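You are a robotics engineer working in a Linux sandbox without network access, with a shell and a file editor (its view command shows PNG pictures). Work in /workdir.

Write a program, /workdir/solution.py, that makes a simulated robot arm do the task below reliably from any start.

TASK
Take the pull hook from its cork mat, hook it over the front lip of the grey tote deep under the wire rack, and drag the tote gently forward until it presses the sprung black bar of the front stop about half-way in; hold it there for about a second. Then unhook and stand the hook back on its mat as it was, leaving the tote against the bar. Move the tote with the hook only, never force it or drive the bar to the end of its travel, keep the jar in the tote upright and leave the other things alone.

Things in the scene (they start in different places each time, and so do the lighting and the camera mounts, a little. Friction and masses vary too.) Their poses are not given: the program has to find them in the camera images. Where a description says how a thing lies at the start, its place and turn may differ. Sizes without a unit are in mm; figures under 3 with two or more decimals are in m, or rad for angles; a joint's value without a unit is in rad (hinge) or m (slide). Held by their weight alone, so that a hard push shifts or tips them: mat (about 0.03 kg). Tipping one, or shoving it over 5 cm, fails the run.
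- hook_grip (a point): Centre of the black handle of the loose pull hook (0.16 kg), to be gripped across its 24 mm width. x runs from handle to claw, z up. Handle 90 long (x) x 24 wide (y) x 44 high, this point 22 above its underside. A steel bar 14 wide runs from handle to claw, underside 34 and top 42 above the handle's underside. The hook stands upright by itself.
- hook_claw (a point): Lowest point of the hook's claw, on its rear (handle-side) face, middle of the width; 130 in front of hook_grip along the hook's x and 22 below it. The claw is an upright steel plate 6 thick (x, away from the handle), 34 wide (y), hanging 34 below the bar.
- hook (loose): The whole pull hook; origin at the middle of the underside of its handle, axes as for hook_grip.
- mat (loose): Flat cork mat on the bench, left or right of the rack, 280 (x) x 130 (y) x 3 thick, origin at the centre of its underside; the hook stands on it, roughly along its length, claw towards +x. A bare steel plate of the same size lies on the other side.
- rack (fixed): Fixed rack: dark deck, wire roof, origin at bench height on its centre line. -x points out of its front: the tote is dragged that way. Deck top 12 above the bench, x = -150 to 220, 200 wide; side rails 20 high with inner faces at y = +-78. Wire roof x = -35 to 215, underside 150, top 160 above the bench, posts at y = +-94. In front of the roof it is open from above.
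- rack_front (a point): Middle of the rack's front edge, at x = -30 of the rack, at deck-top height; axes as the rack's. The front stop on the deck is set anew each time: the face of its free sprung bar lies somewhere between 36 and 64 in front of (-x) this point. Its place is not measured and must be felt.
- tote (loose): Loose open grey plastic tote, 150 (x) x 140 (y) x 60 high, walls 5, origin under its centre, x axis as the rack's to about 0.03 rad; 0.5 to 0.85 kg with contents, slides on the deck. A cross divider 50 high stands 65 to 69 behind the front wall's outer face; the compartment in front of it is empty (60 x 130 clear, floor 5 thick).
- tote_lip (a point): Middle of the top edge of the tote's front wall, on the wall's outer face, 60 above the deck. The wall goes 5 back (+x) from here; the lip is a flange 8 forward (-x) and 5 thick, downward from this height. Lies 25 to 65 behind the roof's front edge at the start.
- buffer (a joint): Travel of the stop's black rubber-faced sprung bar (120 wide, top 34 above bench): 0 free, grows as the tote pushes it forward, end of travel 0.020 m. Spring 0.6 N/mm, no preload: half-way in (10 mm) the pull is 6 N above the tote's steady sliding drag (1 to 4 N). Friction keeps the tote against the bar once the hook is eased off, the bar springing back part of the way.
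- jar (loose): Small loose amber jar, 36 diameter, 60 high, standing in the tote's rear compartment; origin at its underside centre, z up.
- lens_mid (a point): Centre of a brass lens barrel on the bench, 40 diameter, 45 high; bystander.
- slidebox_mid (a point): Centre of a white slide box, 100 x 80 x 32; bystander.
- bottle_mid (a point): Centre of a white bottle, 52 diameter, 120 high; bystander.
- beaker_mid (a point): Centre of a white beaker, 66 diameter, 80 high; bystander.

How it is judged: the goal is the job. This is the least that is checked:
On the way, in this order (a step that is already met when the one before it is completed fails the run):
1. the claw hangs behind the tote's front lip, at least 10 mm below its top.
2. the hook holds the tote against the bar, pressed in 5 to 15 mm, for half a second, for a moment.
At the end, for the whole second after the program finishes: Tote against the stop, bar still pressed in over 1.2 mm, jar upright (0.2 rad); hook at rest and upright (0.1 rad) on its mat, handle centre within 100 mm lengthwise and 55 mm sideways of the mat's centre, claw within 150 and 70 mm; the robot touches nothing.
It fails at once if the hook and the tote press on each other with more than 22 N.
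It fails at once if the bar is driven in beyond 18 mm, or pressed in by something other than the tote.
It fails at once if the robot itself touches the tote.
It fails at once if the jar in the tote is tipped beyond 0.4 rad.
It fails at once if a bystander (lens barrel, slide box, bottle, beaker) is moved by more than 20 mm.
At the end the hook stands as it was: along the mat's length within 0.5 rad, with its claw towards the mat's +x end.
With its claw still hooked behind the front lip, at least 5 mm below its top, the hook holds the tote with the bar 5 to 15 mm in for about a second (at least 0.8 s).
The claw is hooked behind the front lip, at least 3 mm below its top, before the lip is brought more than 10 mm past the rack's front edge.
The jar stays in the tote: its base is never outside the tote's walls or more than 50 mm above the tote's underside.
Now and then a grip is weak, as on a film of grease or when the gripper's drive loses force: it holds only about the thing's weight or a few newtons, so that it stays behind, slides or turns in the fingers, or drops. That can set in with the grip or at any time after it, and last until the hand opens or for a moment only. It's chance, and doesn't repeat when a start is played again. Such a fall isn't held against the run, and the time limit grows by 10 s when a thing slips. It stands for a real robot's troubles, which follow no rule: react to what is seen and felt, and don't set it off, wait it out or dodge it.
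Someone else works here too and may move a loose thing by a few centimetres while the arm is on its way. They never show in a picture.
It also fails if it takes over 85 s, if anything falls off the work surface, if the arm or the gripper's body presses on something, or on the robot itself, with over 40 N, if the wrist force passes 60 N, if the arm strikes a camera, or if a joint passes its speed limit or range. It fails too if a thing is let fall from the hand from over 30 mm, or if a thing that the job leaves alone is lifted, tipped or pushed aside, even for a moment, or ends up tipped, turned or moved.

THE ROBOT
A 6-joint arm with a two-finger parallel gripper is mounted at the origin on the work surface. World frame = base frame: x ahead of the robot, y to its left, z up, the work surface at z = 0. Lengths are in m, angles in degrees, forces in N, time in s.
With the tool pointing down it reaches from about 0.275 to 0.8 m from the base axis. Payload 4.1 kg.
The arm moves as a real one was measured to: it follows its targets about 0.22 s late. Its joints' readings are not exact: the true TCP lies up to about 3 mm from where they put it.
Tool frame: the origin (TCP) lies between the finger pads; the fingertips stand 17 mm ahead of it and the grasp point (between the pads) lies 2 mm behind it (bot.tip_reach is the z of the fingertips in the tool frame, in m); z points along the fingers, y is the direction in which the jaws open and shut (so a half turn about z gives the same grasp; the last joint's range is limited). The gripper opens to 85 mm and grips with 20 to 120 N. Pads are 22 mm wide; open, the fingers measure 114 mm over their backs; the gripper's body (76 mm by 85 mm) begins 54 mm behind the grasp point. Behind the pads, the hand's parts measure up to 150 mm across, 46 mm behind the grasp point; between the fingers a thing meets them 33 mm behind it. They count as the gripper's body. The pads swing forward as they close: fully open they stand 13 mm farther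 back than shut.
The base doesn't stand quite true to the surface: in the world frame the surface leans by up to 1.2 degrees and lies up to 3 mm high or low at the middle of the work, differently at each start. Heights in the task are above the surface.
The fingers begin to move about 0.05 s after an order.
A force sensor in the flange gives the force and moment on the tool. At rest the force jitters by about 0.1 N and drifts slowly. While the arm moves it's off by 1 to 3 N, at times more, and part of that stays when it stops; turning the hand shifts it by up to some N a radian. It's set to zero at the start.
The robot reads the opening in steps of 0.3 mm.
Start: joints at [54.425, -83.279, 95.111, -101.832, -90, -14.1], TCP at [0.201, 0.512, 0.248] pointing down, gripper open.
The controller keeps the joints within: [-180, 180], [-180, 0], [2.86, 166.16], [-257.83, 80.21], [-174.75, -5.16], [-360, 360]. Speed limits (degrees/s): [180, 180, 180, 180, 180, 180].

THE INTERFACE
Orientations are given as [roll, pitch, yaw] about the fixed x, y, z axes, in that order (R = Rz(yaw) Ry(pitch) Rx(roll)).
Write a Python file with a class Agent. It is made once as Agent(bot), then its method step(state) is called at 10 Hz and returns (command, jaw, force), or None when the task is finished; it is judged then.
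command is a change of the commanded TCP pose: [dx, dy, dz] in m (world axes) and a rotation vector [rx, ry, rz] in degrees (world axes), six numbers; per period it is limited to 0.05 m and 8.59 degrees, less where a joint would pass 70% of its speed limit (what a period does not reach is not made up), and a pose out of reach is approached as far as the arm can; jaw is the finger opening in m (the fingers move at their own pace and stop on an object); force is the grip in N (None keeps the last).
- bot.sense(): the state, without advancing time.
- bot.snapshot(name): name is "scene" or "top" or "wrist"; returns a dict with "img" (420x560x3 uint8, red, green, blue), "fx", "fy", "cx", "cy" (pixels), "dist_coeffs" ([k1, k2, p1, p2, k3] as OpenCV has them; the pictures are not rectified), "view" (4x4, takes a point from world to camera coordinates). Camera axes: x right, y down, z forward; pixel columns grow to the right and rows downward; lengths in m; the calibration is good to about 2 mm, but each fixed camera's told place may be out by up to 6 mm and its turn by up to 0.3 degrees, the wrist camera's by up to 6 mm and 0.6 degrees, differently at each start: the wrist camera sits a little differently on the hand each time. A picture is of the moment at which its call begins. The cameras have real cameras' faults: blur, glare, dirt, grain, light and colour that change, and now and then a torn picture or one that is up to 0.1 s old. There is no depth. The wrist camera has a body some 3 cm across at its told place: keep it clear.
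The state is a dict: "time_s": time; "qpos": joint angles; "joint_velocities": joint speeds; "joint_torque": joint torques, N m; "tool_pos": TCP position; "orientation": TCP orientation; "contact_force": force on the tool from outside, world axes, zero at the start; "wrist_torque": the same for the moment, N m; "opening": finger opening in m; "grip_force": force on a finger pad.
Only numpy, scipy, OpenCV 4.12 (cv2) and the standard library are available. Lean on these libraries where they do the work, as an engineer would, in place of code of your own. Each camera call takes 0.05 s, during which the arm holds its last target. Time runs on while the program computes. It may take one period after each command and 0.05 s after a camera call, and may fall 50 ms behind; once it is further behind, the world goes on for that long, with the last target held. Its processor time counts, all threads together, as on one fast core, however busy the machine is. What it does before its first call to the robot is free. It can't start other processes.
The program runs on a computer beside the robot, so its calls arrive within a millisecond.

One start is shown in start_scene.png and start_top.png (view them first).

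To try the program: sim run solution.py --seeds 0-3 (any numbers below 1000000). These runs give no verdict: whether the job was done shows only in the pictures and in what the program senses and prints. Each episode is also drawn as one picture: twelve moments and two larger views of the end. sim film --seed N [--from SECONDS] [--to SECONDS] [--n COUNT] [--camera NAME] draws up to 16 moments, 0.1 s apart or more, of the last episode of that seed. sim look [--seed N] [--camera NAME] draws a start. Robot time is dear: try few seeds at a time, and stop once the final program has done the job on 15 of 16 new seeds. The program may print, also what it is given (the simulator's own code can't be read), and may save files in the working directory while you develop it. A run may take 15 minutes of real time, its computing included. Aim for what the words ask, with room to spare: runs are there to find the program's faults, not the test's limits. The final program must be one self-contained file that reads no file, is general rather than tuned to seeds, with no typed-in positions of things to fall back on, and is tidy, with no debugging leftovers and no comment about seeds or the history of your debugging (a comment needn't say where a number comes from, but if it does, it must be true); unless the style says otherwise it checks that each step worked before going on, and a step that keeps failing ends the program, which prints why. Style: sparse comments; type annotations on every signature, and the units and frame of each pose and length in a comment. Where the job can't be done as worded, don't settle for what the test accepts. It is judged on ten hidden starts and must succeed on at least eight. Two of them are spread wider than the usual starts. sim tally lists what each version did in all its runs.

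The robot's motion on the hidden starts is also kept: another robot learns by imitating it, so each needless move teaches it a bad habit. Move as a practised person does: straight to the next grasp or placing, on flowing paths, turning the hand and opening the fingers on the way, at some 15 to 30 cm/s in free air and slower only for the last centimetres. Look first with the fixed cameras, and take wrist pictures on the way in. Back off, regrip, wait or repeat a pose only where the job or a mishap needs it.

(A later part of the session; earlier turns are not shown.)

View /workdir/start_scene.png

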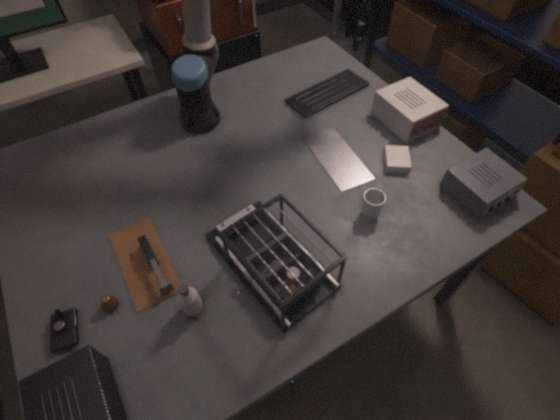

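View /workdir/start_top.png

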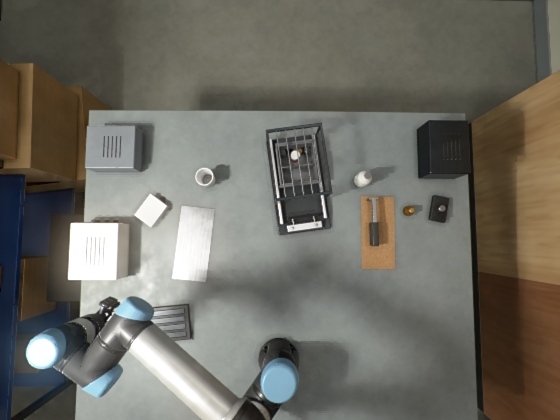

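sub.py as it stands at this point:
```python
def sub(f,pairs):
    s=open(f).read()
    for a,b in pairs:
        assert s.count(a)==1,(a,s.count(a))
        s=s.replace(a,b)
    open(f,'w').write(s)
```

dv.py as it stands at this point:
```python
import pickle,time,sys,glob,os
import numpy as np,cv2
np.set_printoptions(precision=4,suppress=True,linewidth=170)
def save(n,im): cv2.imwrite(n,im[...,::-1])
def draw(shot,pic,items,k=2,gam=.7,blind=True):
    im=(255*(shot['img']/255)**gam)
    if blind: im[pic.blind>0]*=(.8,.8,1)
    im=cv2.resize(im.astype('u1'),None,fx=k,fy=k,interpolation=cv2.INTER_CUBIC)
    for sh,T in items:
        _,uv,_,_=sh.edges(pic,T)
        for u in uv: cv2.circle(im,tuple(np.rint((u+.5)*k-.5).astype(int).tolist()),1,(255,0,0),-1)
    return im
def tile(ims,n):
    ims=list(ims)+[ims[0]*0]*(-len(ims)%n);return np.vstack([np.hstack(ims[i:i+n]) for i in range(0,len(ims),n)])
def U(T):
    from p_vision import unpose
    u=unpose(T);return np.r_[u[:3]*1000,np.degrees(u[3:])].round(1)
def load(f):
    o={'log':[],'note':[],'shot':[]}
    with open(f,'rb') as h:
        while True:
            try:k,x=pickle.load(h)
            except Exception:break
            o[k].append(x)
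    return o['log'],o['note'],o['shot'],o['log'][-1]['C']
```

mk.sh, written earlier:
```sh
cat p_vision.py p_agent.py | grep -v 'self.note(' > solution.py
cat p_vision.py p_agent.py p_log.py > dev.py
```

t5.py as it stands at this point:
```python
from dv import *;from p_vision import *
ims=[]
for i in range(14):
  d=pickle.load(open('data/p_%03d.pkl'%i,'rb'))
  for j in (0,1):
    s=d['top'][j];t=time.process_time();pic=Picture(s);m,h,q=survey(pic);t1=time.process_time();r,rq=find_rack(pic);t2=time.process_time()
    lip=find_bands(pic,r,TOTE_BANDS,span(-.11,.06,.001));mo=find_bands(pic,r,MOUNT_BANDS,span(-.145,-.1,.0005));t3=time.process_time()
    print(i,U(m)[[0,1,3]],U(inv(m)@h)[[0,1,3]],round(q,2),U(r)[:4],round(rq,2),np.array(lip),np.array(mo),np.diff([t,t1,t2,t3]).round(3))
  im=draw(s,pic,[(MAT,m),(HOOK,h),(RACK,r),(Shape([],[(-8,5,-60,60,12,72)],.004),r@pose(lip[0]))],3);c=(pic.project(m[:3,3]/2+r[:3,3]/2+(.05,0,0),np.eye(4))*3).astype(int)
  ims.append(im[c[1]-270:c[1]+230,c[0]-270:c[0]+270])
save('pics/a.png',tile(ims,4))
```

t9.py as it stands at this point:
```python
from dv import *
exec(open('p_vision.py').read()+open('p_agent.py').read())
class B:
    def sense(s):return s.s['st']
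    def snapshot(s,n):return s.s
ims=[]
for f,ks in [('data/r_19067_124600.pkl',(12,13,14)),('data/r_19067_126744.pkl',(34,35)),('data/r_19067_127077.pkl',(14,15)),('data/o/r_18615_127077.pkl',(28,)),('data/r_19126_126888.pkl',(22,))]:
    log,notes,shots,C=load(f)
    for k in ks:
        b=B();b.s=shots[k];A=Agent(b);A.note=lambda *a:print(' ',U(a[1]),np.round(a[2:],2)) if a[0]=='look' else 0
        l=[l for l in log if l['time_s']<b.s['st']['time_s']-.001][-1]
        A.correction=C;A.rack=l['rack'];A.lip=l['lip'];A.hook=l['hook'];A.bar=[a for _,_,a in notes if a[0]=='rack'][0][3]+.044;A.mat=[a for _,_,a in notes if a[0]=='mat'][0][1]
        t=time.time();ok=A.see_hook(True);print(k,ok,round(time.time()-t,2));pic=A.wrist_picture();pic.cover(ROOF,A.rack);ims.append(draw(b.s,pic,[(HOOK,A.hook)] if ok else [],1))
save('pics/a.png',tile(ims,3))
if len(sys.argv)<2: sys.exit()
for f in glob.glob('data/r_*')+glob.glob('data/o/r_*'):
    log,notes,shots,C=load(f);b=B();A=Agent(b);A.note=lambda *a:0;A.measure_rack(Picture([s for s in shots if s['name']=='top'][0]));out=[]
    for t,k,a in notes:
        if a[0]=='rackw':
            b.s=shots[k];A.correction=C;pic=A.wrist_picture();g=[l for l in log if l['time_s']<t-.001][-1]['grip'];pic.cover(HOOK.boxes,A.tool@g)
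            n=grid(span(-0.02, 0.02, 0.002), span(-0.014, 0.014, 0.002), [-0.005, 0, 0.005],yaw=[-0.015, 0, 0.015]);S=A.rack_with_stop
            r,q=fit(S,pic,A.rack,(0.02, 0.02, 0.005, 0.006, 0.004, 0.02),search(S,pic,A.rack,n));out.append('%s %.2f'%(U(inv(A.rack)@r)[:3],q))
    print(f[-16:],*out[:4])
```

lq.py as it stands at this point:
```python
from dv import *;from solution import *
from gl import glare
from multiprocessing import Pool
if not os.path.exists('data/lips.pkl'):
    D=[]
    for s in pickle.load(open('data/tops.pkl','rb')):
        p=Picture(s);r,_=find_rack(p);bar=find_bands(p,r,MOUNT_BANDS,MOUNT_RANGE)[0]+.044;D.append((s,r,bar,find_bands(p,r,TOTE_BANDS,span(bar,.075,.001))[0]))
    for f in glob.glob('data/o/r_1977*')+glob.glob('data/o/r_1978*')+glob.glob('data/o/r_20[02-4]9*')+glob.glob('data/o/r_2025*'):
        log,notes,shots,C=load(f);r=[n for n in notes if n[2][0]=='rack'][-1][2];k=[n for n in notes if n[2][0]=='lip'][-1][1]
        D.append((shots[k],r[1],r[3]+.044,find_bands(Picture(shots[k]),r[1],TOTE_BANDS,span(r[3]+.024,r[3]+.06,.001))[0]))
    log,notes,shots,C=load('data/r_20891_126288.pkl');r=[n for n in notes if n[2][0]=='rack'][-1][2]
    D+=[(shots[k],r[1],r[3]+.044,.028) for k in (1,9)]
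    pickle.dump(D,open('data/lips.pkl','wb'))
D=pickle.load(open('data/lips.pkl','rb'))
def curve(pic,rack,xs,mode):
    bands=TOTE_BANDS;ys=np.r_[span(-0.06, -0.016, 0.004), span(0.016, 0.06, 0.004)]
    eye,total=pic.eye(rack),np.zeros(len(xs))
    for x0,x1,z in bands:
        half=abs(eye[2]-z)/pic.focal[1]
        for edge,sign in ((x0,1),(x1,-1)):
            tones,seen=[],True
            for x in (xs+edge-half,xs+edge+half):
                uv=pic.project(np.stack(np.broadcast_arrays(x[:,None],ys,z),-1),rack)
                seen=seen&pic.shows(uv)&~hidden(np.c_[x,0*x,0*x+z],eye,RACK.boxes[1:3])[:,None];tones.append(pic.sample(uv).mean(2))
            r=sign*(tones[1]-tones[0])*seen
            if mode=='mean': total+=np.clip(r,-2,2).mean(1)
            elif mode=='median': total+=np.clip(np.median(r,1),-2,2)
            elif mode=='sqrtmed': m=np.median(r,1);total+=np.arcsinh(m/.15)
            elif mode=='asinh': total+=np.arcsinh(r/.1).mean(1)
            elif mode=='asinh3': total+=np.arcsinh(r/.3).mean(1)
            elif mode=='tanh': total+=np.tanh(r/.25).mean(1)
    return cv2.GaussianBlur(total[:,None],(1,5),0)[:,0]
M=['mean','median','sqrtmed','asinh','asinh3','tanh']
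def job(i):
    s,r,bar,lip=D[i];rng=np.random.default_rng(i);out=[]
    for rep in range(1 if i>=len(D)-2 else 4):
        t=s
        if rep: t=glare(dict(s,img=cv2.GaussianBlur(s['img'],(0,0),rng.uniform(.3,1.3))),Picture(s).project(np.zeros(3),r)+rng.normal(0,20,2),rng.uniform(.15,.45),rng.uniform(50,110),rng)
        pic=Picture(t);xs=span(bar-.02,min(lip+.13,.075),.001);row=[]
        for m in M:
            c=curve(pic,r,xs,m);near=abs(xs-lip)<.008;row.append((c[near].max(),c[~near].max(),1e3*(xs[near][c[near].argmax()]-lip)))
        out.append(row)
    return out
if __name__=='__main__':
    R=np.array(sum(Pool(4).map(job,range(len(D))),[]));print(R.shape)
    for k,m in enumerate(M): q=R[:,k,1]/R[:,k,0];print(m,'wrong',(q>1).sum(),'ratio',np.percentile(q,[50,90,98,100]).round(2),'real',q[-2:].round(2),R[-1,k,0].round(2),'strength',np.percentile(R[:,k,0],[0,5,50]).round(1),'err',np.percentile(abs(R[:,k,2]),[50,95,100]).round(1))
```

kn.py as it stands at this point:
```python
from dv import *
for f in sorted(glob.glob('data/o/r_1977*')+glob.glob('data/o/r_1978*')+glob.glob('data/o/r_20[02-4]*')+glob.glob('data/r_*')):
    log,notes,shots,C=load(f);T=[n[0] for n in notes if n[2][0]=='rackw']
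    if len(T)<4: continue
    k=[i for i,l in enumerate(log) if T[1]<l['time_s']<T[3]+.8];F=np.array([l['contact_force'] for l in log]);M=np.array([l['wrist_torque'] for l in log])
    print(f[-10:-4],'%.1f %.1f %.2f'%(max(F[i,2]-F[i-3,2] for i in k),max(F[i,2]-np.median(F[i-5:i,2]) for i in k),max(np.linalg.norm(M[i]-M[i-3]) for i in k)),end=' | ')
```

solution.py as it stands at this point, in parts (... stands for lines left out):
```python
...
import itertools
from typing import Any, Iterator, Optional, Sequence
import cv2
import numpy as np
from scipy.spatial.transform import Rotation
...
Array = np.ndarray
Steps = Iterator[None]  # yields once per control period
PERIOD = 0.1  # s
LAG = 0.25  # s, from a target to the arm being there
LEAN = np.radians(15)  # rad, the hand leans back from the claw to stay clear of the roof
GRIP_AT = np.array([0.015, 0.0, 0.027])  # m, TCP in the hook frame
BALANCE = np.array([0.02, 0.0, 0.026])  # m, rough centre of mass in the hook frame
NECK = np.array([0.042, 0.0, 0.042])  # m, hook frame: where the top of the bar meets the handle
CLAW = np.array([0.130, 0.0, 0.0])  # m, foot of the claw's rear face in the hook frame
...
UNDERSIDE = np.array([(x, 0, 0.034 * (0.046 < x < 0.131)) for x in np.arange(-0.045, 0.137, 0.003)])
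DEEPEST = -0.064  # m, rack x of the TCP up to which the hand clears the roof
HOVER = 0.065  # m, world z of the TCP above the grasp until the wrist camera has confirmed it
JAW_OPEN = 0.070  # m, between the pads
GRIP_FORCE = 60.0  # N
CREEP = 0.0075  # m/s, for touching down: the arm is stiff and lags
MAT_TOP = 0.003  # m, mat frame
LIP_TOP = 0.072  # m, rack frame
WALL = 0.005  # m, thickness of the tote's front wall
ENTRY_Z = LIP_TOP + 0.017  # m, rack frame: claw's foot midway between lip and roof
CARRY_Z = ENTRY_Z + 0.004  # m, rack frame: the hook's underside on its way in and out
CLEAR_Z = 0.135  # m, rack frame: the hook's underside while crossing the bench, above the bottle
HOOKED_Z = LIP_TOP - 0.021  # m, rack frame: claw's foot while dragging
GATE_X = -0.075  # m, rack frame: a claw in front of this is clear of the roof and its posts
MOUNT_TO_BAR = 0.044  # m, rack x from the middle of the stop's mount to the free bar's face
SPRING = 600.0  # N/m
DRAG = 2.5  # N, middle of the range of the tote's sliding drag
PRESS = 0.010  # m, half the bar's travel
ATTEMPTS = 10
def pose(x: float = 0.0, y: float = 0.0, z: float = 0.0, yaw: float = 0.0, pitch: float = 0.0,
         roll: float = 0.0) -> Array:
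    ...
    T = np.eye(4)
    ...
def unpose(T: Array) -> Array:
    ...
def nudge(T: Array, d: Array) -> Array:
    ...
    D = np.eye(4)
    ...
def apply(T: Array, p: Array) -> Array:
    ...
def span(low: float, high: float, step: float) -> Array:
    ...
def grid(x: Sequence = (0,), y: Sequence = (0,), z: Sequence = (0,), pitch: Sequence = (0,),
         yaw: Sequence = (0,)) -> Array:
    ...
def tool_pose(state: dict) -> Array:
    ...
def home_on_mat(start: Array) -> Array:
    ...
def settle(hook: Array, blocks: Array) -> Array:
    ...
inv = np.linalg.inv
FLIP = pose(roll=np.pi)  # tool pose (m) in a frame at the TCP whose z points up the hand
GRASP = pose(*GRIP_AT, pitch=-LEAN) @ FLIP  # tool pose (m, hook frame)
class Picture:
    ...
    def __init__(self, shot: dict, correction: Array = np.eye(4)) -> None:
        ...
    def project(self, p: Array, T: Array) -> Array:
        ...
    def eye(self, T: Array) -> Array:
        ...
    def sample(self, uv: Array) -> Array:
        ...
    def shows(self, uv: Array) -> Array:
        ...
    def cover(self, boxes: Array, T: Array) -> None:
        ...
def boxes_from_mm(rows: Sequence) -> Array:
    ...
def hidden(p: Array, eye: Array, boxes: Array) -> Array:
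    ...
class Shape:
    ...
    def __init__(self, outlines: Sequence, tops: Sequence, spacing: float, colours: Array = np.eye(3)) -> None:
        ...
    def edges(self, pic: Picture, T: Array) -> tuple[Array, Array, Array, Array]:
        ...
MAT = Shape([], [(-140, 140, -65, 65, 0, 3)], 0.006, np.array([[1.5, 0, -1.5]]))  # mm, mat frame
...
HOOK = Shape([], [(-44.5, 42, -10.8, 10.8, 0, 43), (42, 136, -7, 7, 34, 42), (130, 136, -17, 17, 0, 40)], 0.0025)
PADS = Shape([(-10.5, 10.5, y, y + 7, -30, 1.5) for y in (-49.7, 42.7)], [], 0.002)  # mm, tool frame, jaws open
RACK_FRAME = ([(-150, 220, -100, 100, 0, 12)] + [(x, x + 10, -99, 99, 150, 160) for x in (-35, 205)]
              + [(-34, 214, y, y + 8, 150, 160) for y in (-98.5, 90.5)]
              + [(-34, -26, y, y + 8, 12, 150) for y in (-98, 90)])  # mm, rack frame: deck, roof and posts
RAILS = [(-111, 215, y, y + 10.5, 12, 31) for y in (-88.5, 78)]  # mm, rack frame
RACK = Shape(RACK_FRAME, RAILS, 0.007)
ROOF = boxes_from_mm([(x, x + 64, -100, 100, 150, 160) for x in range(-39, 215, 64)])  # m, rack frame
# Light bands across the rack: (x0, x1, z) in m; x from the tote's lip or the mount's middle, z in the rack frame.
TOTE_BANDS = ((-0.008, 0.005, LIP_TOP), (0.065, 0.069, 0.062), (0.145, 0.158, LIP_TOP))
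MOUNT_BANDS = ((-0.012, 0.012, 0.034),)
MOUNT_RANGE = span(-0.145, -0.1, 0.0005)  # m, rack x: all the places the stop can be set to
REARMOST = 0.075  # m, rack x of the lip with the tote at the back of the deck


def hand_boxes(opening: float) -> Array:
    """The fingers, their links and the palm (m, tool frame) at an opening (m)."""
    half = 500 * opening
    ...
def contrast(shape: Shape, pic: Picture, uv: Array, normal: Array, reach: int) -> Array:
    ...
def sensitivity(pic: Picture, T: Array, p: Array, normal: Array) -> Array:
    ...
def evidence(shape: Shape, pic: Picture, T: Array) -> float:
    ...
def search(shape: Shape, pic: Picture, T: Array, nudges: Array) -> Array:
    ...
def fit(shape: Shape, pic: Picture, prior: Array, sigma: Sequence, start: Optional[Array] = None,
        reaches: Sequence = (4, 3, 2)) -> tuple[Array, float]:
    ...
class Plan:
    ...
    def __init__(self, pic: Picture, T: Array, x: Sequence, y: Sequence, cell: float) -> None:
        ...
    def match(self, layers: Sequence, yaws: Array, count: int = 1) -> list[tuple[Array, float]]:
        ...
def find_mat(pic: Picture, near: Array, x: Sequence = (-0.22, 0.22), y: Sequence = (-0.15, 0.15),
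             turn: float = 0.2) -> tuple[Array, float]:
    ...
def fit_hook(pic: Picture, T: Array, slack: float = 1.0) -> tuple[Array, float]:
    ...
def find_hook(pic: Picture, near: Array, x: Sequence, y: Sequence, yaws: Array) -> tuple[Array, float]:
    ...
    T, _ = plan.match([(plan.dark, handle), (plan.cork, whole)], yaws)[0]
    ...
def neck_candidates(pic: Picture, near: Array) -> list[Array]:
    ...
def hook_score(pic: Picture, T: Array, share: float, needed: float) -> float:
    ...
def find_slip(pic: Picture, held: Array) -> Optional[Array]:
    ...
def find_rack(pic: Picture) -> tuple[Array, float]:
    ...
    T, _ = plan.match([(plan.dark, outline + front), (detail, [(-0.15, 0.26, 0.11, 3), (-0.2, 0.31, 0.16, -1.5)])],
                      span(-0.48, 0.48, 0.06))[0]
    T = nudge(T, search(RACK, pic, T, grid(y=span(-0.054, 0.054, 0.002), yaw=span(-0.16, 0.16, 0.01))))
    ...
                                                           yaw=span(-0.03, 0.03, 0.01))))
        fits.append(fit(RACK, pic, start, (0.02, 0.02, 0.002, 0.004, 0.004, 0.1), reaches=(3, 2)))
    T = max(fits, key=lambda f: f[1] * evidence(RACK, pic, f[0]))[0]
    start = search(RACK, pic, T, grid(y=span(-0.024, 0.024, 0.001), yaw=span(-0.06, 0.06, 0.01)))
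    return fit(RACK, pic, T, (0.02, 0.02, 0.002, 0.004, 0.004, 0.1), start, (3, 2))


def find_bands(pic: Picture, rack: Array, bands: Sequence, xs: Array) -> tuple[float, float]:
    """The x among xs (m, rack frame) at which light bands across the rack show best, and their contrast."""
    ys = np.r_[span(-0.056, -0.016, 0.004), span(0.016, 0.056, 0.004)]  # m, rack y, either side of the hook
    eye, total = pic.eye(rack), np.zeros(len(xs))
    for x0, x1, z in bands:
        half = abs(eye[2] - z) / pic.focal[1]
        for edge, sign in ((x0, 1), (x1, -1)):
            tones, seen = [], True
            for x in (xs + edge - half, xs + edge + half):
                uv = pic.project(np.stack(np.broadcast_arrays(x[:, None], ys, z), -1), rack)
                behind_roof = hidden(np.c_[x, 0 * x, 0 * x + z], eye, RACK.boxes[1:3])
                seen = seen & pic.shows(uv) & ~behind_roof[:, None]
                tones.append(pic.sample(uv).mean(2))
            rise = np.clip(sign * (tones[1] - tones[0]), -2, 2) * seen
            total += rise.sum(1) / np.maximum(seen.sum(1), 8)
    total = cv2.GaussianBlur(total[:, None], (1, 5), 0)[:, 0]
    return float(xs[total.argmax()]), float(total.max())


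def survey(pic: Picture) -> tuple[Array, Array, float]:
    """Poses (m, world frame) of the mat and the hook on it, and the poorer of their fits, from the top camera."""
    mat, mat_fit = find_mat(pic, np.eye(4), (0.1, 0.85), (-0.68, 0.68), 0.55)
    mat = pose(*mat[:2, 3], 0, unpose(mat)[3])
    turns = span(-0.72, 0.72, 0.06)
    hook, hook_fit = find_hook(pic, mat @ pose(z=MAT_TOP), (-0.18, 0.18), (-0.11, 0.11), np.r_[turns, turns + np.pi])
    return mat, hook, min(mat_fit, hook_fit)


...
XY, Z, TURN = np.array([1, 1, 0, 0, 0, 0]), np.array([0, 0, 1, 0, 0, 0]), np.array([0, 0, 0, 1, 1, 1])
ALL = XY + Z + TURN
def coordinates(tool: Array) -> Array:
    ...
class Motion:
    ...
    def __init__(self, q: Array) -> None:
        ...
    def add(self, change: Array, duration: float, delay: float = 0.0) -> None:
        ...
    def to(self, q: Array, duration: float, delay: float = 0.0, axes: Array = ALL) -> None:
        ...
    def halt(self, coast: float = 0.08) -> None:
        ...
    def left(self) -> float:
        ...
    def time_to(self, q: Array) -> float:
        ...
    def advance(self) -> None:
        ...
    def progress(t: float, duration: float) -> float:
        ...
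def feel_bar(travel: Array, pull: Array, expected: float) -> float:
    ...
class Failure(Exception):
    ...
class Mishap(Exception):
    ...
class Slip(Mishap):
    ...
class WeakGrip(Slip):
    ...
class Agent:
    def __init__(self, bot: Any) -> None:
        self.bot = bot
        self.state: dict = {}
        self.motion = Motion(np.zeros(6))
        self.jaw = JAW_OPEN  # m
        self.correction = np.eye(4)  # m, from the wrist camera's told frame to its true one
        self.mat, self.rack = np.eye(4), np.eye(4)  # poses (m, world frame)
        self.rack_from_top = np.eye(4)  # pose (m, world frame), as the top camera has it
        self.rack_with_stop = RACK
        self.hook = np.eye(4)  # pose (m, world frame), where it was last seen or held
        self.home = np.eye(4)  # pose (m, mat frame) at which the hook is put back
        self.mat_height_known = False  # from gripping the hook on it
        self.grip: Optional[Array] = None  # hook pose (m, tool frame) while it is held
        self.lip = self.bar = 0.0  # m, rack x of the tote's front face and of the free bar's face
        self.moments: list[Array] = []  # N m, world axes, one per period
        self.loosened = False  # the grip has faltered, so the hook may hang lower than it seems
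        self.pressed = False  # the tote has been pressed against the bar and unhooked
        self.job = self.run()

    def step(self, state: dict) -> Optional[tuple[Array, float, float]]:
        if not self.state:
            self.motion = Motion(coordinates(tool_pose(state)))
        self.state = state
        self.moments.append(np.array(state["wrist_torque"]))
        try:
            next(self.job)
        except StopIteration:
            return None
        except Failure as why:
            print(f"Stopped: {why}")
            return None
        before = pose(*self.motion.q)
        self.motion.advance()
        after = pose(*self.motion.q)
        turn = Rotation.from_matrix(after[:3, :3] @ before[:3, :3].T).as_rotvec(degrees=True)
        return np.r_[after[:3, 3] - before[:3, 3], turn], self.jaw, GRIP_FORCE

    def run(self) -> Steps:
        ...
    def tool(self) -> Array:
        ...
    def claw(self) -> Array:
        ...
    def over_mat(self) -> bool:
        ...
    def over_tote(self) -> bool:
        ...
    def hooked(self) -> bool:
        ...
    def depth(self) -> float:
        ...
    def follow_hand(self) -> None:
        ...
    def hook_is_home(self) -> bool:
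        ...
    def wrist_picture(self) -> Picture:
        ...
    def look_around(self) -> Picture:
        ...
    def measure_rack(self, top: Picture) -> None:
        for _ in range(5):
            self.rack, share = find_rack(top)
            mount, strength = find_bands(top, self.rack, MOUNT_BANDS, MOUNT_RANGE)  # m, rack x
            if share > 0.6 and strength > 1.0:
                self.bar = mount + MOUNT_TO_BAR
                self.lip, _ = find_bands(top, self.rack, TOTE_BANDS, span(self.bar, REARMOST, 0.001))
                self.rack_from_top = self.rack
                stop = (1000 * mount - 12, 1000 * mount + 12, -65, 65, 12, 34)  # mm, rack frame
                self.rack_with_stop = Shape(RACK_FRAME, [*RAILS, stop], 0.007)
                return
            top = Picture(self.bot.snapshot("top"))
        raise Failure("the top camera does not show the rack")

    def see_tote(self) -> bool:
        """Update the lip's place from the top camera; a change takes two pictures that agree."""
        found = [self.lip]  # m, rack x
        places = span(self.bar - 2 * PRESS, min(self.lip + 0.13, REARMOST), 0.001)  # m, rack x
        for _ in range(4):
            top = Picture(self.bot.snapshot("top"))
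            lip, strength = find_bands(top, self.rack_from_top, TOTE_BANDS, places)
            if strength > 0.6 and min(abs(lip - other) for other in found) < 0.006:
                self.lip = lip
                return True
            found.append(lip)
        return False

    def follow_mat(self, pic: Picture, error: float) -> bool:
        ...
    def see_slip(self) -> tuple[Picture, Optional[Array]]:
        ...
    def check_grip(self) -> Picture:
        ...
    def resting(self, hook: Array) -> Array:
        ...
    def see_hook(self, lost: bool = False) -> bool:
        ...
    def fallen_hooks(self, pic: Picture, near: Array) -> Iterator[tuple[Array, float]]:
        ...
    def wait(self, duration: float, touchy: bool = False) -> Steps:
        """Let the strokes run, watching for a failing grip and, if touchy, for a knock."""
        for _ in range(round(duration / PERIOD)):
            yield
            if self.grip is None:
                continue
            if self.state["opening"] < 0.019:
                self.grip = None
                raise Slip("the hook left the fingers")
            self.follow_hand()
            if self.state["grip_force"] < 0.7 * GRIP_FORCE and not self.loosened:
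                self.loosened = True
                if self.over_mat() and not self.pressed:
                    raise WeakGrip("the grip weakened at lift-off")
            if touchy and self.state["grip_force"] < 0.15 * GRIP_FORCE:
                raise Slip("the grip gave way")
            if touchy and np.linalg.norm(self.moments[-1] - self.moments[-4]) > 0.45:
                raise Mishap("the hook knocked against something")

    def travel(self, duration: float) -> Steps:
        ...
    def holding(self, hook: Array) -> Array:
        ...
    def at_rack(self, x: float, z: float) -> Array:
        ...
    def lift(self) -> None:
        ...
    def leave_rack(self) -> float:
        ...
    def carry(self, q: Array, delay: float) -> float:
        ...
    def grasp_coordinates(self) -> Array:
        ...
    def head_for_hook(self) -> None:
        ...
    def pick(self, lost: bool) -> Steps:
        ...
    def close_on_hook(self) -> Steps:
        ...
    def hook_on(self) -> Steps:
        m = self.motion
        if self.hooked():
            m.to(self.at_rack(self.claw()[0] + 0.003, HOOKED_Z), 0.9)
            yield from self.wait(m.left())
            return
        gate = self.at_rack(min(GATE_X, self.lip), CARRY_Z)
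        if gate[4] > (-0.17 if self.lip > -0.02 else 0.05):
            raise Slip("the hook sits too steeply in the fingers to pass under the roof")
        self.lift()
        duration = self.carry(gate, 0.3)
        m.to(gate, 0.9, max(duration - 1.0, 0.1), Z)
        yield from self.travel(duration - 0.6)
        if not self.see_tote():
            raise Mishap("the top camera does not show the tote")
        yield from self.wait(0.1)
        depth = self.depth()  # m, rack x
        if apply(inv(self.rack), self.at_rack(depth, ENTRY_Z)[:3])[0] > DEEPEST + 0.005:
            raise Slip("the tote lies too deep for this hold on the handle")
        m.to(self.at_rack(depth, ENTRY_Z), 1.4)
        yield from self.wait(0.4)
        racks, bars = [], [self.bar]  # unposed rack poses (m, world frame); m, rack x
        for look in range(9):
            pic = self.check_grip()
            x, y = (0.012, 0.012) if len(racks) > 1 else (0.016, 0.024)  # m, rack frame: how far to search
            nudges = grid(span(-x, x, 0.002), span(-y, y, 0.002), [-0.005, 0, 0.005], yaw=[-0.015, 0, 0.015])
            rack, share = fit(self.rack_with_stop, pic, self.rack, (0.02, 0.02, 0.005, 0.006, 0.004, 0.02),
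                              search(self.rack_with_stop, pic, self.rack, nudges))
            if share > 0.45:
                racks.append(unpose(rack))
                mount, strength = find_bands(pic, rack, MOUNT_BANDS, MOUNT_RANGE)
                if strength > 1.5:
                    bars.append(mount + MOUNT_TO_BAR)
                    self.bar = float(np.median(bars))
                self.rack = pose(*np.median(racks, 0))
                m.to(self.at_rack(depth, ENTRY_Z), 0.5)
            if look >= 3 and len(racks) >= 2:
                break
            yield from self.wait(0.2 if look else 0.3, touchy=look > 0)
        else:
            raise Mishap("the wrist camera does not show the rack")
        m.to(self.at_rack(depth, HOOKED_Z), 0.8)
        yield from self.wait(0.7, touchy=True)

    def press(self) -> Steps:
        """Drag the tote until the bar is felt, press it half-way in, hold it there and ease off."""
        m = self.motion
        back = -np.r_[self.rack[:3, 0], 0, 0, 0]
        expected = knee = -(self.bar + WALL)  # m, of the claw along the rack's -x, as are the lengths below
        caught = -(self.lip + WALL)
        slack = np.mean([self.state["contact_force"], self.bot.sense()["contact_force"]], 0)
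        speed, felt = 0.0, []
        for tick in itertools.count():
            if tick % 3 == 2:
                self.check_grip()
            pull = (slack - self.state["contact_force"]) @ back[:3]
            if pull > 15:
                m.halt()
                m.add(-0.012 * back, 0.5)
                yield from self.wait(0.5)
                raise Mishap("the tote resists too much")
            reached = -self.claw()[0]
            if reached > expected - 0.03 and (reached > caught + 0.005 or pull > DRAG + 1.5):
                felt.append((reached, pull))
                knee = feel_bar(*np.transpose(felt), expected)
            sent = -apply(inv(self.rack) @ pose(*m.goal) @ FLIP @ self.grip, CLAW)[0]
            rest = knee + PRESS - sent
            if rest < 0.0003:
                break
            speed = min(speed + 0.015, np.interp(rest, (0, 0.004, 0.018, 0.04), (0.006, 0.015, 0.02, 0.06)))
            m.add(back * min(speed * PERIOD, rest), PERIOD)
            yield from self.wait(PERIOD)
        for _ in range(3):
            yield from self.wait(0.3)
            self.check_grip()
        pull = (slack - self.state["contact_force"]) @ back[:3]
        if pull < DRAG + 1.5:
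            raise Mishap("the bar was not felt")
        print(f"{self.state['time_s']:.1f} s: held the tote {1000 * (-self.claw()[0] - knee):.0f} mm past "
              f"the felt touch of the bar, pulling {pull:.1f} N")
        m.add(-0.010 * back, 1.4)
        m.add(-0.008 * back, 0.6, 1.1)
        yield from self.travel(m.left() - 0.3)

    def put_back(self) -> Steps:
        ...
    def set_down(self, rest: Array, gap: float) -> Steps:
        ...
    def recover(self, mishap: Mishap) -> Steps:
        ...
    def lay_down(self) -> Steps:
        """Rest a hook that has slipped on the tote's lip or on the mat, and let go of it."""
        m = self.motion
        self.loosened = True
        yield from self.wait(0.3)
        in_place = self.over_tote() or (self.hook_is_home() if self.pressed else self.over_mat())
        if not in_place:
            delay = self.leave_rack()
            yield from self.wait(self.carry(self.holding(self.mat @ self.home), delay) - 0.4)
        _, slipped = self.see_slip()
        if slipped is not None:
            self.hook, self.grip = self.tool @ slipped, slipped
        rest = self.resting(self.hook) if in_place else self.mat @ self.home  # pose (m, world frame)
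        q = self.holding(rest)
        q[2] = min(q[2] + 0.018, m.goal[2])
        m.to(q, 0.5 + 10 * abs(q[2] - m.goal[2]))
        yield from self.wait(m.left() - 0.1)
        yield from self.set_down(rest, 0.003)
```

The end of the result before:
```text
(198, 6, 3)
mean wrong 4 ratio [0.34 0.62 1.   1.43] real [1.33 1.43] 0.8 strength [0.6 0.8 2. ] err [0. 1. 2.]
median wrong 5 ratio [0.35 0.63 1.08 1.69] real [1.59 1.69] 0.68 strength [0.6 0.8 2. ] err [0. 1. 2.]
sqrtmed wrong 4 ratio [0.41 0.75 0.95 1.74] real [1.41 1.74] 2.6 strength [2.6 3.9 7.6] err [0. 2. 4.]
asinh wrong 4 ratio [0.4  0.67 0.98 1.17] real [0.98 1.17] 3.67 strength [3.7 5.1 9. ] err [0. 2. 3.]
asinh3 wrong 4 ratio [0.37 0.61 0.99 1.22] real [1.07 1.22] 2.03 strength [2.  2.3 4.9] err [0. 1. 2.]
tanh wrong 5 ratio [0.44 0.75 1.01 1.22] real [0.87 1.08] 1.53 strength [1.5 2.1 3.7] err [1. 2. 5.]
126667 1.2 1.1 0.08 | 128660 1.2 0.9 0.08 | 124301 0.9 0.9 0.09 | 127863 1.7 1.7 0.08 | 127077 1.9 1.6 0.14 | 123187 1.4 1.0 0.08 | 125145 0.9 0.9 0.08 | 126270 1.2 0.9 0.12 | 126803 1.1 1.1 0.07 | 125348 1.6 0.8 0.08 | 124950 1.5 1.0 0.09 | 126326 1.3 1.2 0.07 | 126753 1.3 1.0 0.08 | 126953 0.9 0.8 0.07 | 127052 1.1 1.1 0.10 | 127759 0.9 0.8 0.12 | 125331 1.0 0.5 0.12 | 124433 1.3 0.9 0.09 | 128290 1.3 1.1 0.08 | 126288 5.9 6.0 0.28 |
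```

```bash
cd /workdir && export OPENBLAS_NUM_THREADS=1 && cat > lr.py <<'E'
from lq import *
ims=[]
for i in (len(D)-1,len(D)-2,32,20,16,15,3,10,0,5):
    s,r,bar,lip=D[i];pic=Picture(s);xs=span(-.1,.24,.001);ys=np.r_[span(-0.06, -0.016, 0.004), span(0.016, 0.06, 0.004)]
    v=pic.sample(pic.project(np.stack(np.broadcast_arrays(xs[:,None],ys,.072),-1),r)).mean(2)
    im=np.full((200,900,3),255,'u1');X=lambda x:((x+.1)*2600).astype(int)
    for e in (-.008,.005,.065,.069,.145,.158): im[:,X(np.array(lip+e))]=(0,200,0)
    k=xs>-.06;lo,hi=v.mean(1)[k].min(),v.mean(1)[k].max()
    for p,c in ((v.mean(1),(0,0,0)),(np.median(v,1),(255,0,0))): cv2.polylines(im,[np.c_[X(xs),185-(p-lo)/(hi-lo)*160].astype('i4')],0,c,1)
    cv2.putText(im,'%d range %.1f'%(i,hi-lo),(0,15),0,.5,0);ims.append(im)
save('pics/a.png',tile(ims,2))
E
python3 lr.py
```

View /workdir/pics/a.png

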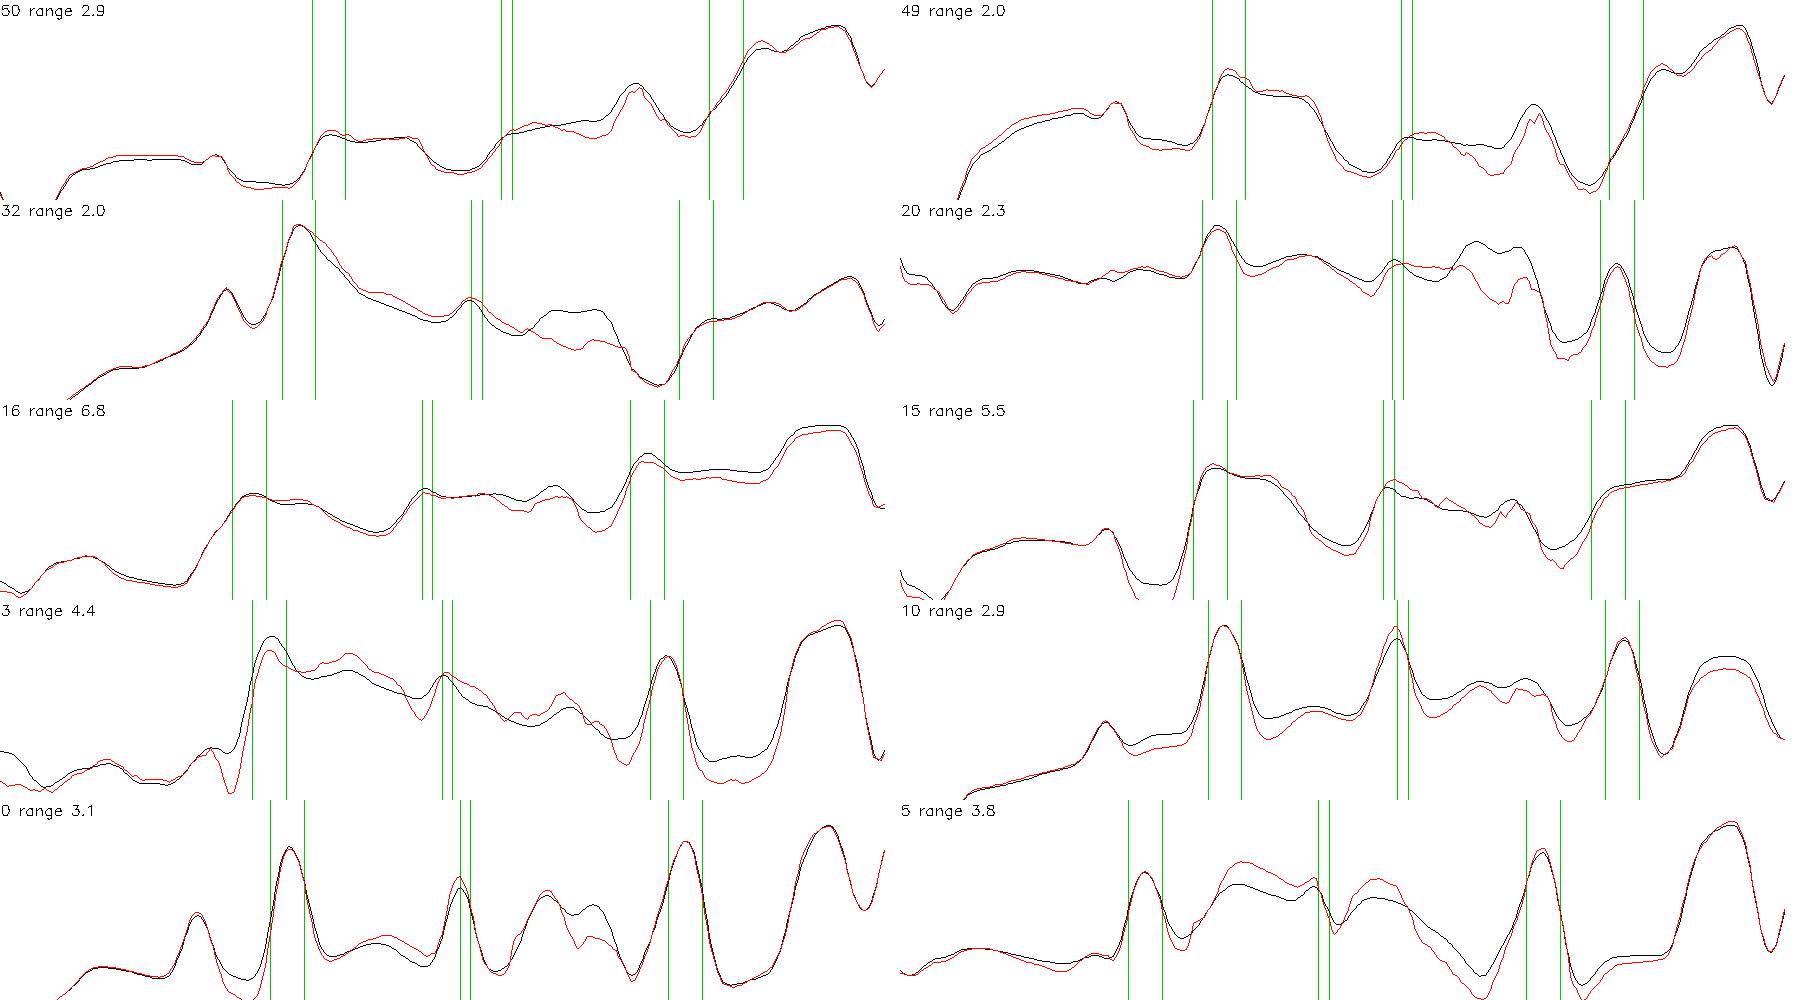

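```bash
cd /workdir && export OPENBLAS_NUM_THREADS=1 && cat > ls.py <<'E'
from lq import *
import itertools
E=[(-.008,.072),(.005,.072),(.065,.062),(.065,.05),(.069,.062),(.145,.072),(.145,.06),(.158,.072)]
def edges(pic,rack,xs):
    ys=np.r_[span(-0.06,-0.016,0.004),span(0.016,0.06,0.004)];eye=pic.eye(rack);o=[]
    for edge,z in E:
        half=abs(eye[2]-z)/pic.focal[1];tones,seen=[],True
        for x in (xs+edge-half,xs+edge+half):
            uv=pic.project(np.stack(np.broadcast_arrays(x[:,None],ys,z),-1),rack)
            seen=seen&pic.shows(uv)&~hidden(np.c_[x,0*x,0*x+z],eye,RACK.boxes[1:3])[:,None];tones.append(pic.sample(uv).mean(2))
        o.append((tones[1]-tones[0])*seen)
    return np.array(o)
def job(i):
    s,r,bar,lip=D[i];rng=np.random.default_rng(i);out=[]
    for rep in range(1 if i>=len(D)-2 else 4):
        t=s
        if rep: t=glare(dict(s,img=cv2.GaussianBlur(s['img'],(0,0),rng.uniform(.3,1.3))),Picture(s).project(np.zeros(3),r)+rng.normal(0,20,2),rng.uniform(.15,.45),rng.uniform(50,110),rng)
        xs=span(bar-.02,min(lip+.13,.075),.001);out.append((xs,lip,edges(Picture(t),r,xs)))
    return out
if __name__=='__main__':
    R=sum(Pool(4).map(job,range(len(D))),[])
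    for sc,wf,dz in itertools.product((.1,.3,1.),(0,.25,.5,1),(0,1)):
        w=np.array([1,-wf,1-dz,dz,-wf,1,0,-wf]);o=[]
        for xs,lip,e in R:
            c=cv2.GaussianBlur((w@np.arcsinh(e/sc).mean(2))[:,None],(1,5),0)[:,0];near=abs(xs-lip)<.009
            o.append((c[~near].max()/c[near].max(),c[near].max(),1e3*(xs[near][c[near].argmax()]-lip),lip))
        o=np.array(o);q=o[:,0];early=o[:,3]>-.04
        print(sc,wf,dz,'wrong',(q[early]>1).sum(),(q[~early]>1).sum(),'early',np.percentile(q[early],[50,90,98,100]).round(2),'late',np.percentile(q[~early],[50,90,100]).round(2),'real',q[-2:].round(2),'str',np.percentile(o[:,1],[0,50]).round(1),'err',np.percentile(o[:,2],[0,5,50,95,100]).round(0))
E
python3 ls.py
```

```text
0.1 0 0 wrong 6 0 early [0.54 0.79 1.13 1.29] late [0.52 0.75 0.86] real [0.56 0.54] str [2.4 5.1] err [-7. -4. -1.  1.  2.]
0.1 0 1 wrong 3 0 early [0.51 0.74 0.99 1.04] late [0.51 0.7  0.84] real [0.51 0.49] str [2.5 5.3] err [-6. -2. -1.  1.  3.]
0.1 0.25 0 wrong 2 0 early [0.46 0.64 0.91 1.12] late [0.37 0.61 0.73] real [0.5  0.48] str [3.2 6. ] err [-4. -2. -1.  1.  2.]
0.1 0.25 1 wrong 0 0 early [0.46 0.63 0.79 0.86] late [0.41 0.63 0.73] real [0.52 0.51] str [3.3 6.2] err [-5. -1.  0.  2.  3.]
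0.1 0.5 0 wrong 0 0 early [0.45 0.61 0.76 0.97] late [0.32 0.58 0.64] real [0.51 0.55] str [3.9 7. ] err [-2. -2.  0.  1.  2.]
0.1 0.5 1 wrong 0 0 early [0.43 0.58 0.68 0.73] late [0.37 0.67 0.73] real [0.56 0.61] str [3.9 7.2] err [-3. -1.  0.  2.  3.]
0.1 1 0 wrong 4 0 early [0.44 0.66 1.07 1.17] late [0.29 0.68 0.73] real [0.98 1.17] str [3.7 9. ] err [-2. -1.  0.  2.  3.]
0.1 1 1 wrong 2 0 early [0.42 0.63 0.98 1.2 ] late [0.36 0.73 0.86] real [0.98 1.2 ] str [4.  9.5] err [-2. -1.  0.  2.  4.]
0.3 0 0 wrong 3 0 early [0.51 0.74 1.   1.2 ] late [0.48 0.66 0.81] real [0.52 0.49] str [1.  2.9] err [-7. -3. -1.  0.  1.]
0.3 0 1 wrong 0 0 early [0.5  0.71 0.88 0.93] late [0.48 0.63 0.8 ] real [0.51 0.48] str [1.1 2.9] err [-6. -2. -1.  1.  2.]
0.3 0.25 0 wrong 1 0 early [0.44 0.62 0.78 1.01] late [0.35 0.53 0.7 ] real [0.49 0.48] str [1.4 3.3] err [-4. -2. -1.  1.  2.]
0.3 0.25 1 wrong 0 0 early [0.44 0.6  0.72 0.78] late [0.37 0.58 0.72] real [0.51 0.5 ] str [1.4 3.4] err [-5. -1.  0.  1.  2.]
0.3 0.5 0 wrong 0 0 early [0.41 0.61 0.7  0.87] late [0.28 0.51 0.61] real [0.5  0.58] str [1.7 3.8] err [-2. -1.  0.  1.  2.]
0.3 0.5 1 wrong 0 0 early [0.41 0.55 0.66 0.7 ] late [0.33 0.61 0.67] real [0.55 0.62] str [1.7 3.8] err [-2. -1.  0.  2.  3.]
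0.3 1 0 wrong 4 0 early [0.41 0.67 1.08 1.22] late [0.24 0.55 0.61] real [1.07 1.22] str [2.  4.9] err [-1. -1.  0.  1.  2.]
0.3 1 1 wrong 2 0 early [0.39 0.64 0.95 1.23] late [0.32 0.64 0.74] real [1.07 1.23] str [2.1 5.1] err [-2.  0.  0.  2.  3.]
1.0 0 0 wrong 2 0 early [0.52 0.74 0.96 1.08] late [0.46 0.62 0.79] real [0.53 0.5 ] str [0.3 1.1] err [-4. -3. -1.  0.  1.]
1.0 0 1 wrong 0 0 early [0.51 0.73 0.86 0.99] late [0.45 0.56 0.79] real [0.52 0.49] str [0.3 1.1] err [-6. -2. -1.  1.  2.]
1.0 0.25 0 wrong 0 0 early [0.45 0.65 0.73 0.9 ] late [0.33 0.5  0.69] real [0.51 0.49] str [0.4 1.2] err [-2. -2. -1.  1.  2.]
1.0 0.25 1 wrong 0 0 early [0.44 0.62 0.74 0.82] late [0.34 0.52 0.72] real [0.53 0.5 ] str [0.4 1.3] err [-2. -1.  0.  1.  2.]
1.0 0.5 0 wrong 0 0 early [0.4  0.63 0.72 0.77] late [0.26 0.43 0.61] real [0.59 0.64] str [0.5 1.4] err [-2. -1.  0.  1.  2.]
1.0 0.5 1 wrong 0 0 early [0.4  0.56 0.7  0.76] late [0.28 0.5  0.67] real [0.63 0.69] str [0.5 1.5] err [-2. -1.  0.  1.  2.]
1.0 1 0 wrong 5 0 early [0.39 0.7  1.05 1.35] late [0.21 0.44 0.54] real [1.23 1.35] str [0.6 1.9] err [-1. -1.  0.  1.  2.]
1.0 1 1 wrong 2 0 early [0.37 0.69 0.86 1.33] late [0.29 0.56 0.63] real [1.22 1.33] str [0.7 1.9] err [-1. -0.  0.  2.  3.]
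```

```bash
cd /workdir && export OPENBLAS_NUM_THREADS=1 && cp solution.py old.py && python3 - <<'E'
from sub import sub
import re
s=open('p_vision.py').read()
a=s.index('def find_bands');b=s.index('def survey')
s=s[:a]+'''def find_edges(pic: Picture, rack: Array, edges: Sequence, xs: Array, doubts: Sequence = ()) -> tuple[float, float]:
    """The x among xs at which edges across the rack show best, and their contrast; xs and doubts in m, rack x."""
    ys = np.r_[span(-0.06, -0.016, 0.004), span(0.016, 0.06, 0.004)]  # m, rack y, either side of the hook
    eye, total = pic.eye(rack), np.zeros(len(xs))
    for edge, z, weight in edges:
        half = abs(eye[2] - z) / pic.focal[1]
        tones, seen = [], True
        for x in (xs + edge - half, xs + edge + half):
            uv = pic.project(np.stack(np.broadcast_arrays(x[:, None], ys, z), -1), rack)
            behind_roof = hidden(np.c_[x, 0 * x, 0 * x + z], eye, RACK.boxes[1:3])
            seen = seen & pic.shows(uv) & ~behind_roof[:, None]
            tones.append(pic.sample(uv).mean(2))
        rise = np.arcsinh((tones[1] - tones[0]) / 0.3) * seen
        total += weight * rise.sum(1) / np.maximum(seen.sum(1), 8)
    total = cv2.GaussianBlur(total[:, None], (1, 5), 0)[:, 0]
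    best = (total * 0.5 ** (abs(xs[:, None] - np.array(doubts)) < 0.01).sum(1)).argmax()
    return float(xs[best]), float(total[best])


'''+s[b:]
open('p_vision.py','w').write(s)
sub('p_vision.py',[
('''# Light bands across the rack: (x0, x1, z) in m; x from the tote's lip or the mount's middle, z in the rack frame.
TOTE_BANDS = ((-0.008, 0.005, LIP_TOP), (0.065, 0.069, 0.062), (0.145, 0.158, LIP_TOP))
MOUNT_BANDS = ((-0.012, 0.012, 0.034),)
''','''# Edges across the rack: x (m, from the tote's lip or the mount's middle), z (m, rack frame) and a weight,
# positive where the picture turns lighter along x. The rear edges of the tote's walls depend on the light.
TOTE_EDGES = ((-0.008, LIP_TOP, 1), (0.005, LIP_TOP, -0.5), (0.065, 0.05, 1), (0.069, 0.062, -0.5),
              (0.145, LIP_TOP, 1), (0.158, LIP_TOP, -0.5))
MOUNT_EDGES = ((-0.012, 0.034, 1), (0.012, 0.034, -1))
''')])
s=open('p_agent.py').read().replace('find_bands','find_edges').replace('_BANDS','_EDGES');open('p_agent.py','w').write(s)
sub('p_agent.py',[
("share > 0.6 and strength > 1.0","share > 0.6 and strength > 2.0"),
("if strength > 1.5:","if strength > 3.2:"),
("if strength > 0.6 and min","if strength > 1.0 and min"),
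("TOTE_EDGES, places)","TOTE_EDGES, places, self.missed)"),
("min(self.lip + 0.13, REARMOST), 0.001)","self.lip + 0.13 if self.pressed else REARMOST, 0.001)"),
("        self.moments: list[Array] = []  # N m, world axes, one per period\n",
 "        self.missed: list[float] = []  # m, rack x of places where the claw did not catch the lip\n        self.loads: list[Array] = []  # upward force (N) and moment (N m), world axes, one per period\n"),
('''self.moments.append(np.array(state["wrist_torque"]))''','''self.loads.append(np.r_[state["contact_force"][2], state["wrist_torque"]])'''),
('''            if touchy and self.state["grip_force"] < 0.15 * GRIP_FORCE:
                raise Slip("the grip gave way")
            if touchy and np.linalg.norm(self.moments[-1] - self.moments[-4]) > 0.45:
                raise Mishap("the hook knocked against something")
''','''            if touchy:
                self.check_entry()

    def check_entry(self) -> None:
        if self.state["grip_force"] < 0.15 * GRIP_FORCE:
            raise Slip("the grip gave way")
        change = self.loads[-1] - self.loads[-4]
        if change[0] > 4.2 or np.linalg.norm(change[1:]) > 0.35:
            self.missed.append(self.lip)
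            raise Mishap("the hook knocked against something")
'''),
('''        if pull < DRAG + 1.5:
''','''        if pull < DRAG + 1.5:
            self.missed.append(-caught - WALL)
'''),
("        in_place = self.over_tote() or (self.hook_is_home() if self.pressed else self.over_mat())\n",
 "        on_lip = self.over_tote() and self.lip not in self.missed\n        in_place = on_lip or (self.hook_is_home() if self.pressed else self.over_mat())\n"),
])
E
sh mk.sh; awk 'length>120' solution.py; python3 - <<'E'
from dv import *;import old;from solution import *
D=pickle.load(open('data/lips.pkl','rb'));o=[]
for s,r,bar,lip in D:
    p=Picture(s);m=find_edges(p,r,MOUNT_EDGES,MOUNT_RANGE);l=find_edges(p,r,TOTE_EDGES,span(bar-.02,.075,.001),[]);o.append((1e3*(m[0]+.044-bar),m[1],1e3*(l[0]-lip),l[1]))
print(np.percentile(o,[0,10,50,90,100],axis=0))
o=[]
for f in glob.glob('data/o/r_20[02-4]*'):
    log,notes,shots,C=load(f)
    for a,b in zip(notes,notes[1:]):
        if b[2][0]=='mount':
            s=shots[b[1]];p=Picture(s,C);tool=tool_pose(s['st']);p.cover(hand_boxes(.023),tool);g=[l['grip'] for l in log if l['time_s']<=b[0] and l['grip'] is not None][-1];p.cover(HOOK.boxes,tool@g)
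            m=find_edges(p,a[2][1],MOUNT_EDGES,MOUNT_RANGE);o.append((1e3*(m[0]-b[2][1]),m[1],b[2][2]))
o=np.array(o);print(np.percentile(o,[0,10,50,90,100],axis=0));print(o[o[:,2]<2.2])
s,r,bar,lip=D[-1];print(find_edges(Picture(s),r,TOTE_EDGES,span(bar-.02,.075,.001),[lip]))
E
```

```text
[[-0.5     5.2008 -2.      2.8985]
 [ 0.      5.8056 -1.      5.4444]
 [ 1.      6.4986  0.      7.4447]
 [ 2.      6.8111  1.      9.3878]
 [ 4.      6.8607  2.     10.0059]]
[[-0.5     0.6324  0.3156]
 [-0.5     2.326   1.5204]
 [ 0.      4.8117  3.2361]
 [ 0.      5.139   3.6892]
 [ 0.5     5.3997  3.8601]]
[[ 0.      2.3292  1.5215]
 [ 0.      1.6874  0.7842]
 [ 0.      2.4549  1.6886]
 [ 0.      3.8404  2.0792]
 [ 0.5     2.3261  1.616 ]
 [-0.5     0.6324  0.3156]
 [-0.5     2.0176  1.1377]
 [ 0.5     2.3126  1.357 ]
 [-0.5     2.4858  1.3944]
 [ 0.      2.6522  1.6735]
 [ 0.      2.3092  1.5682]
 [ 0.      2.3248  1.5106]]
(-0.007499999999999896, 1.8151043687636654)
```

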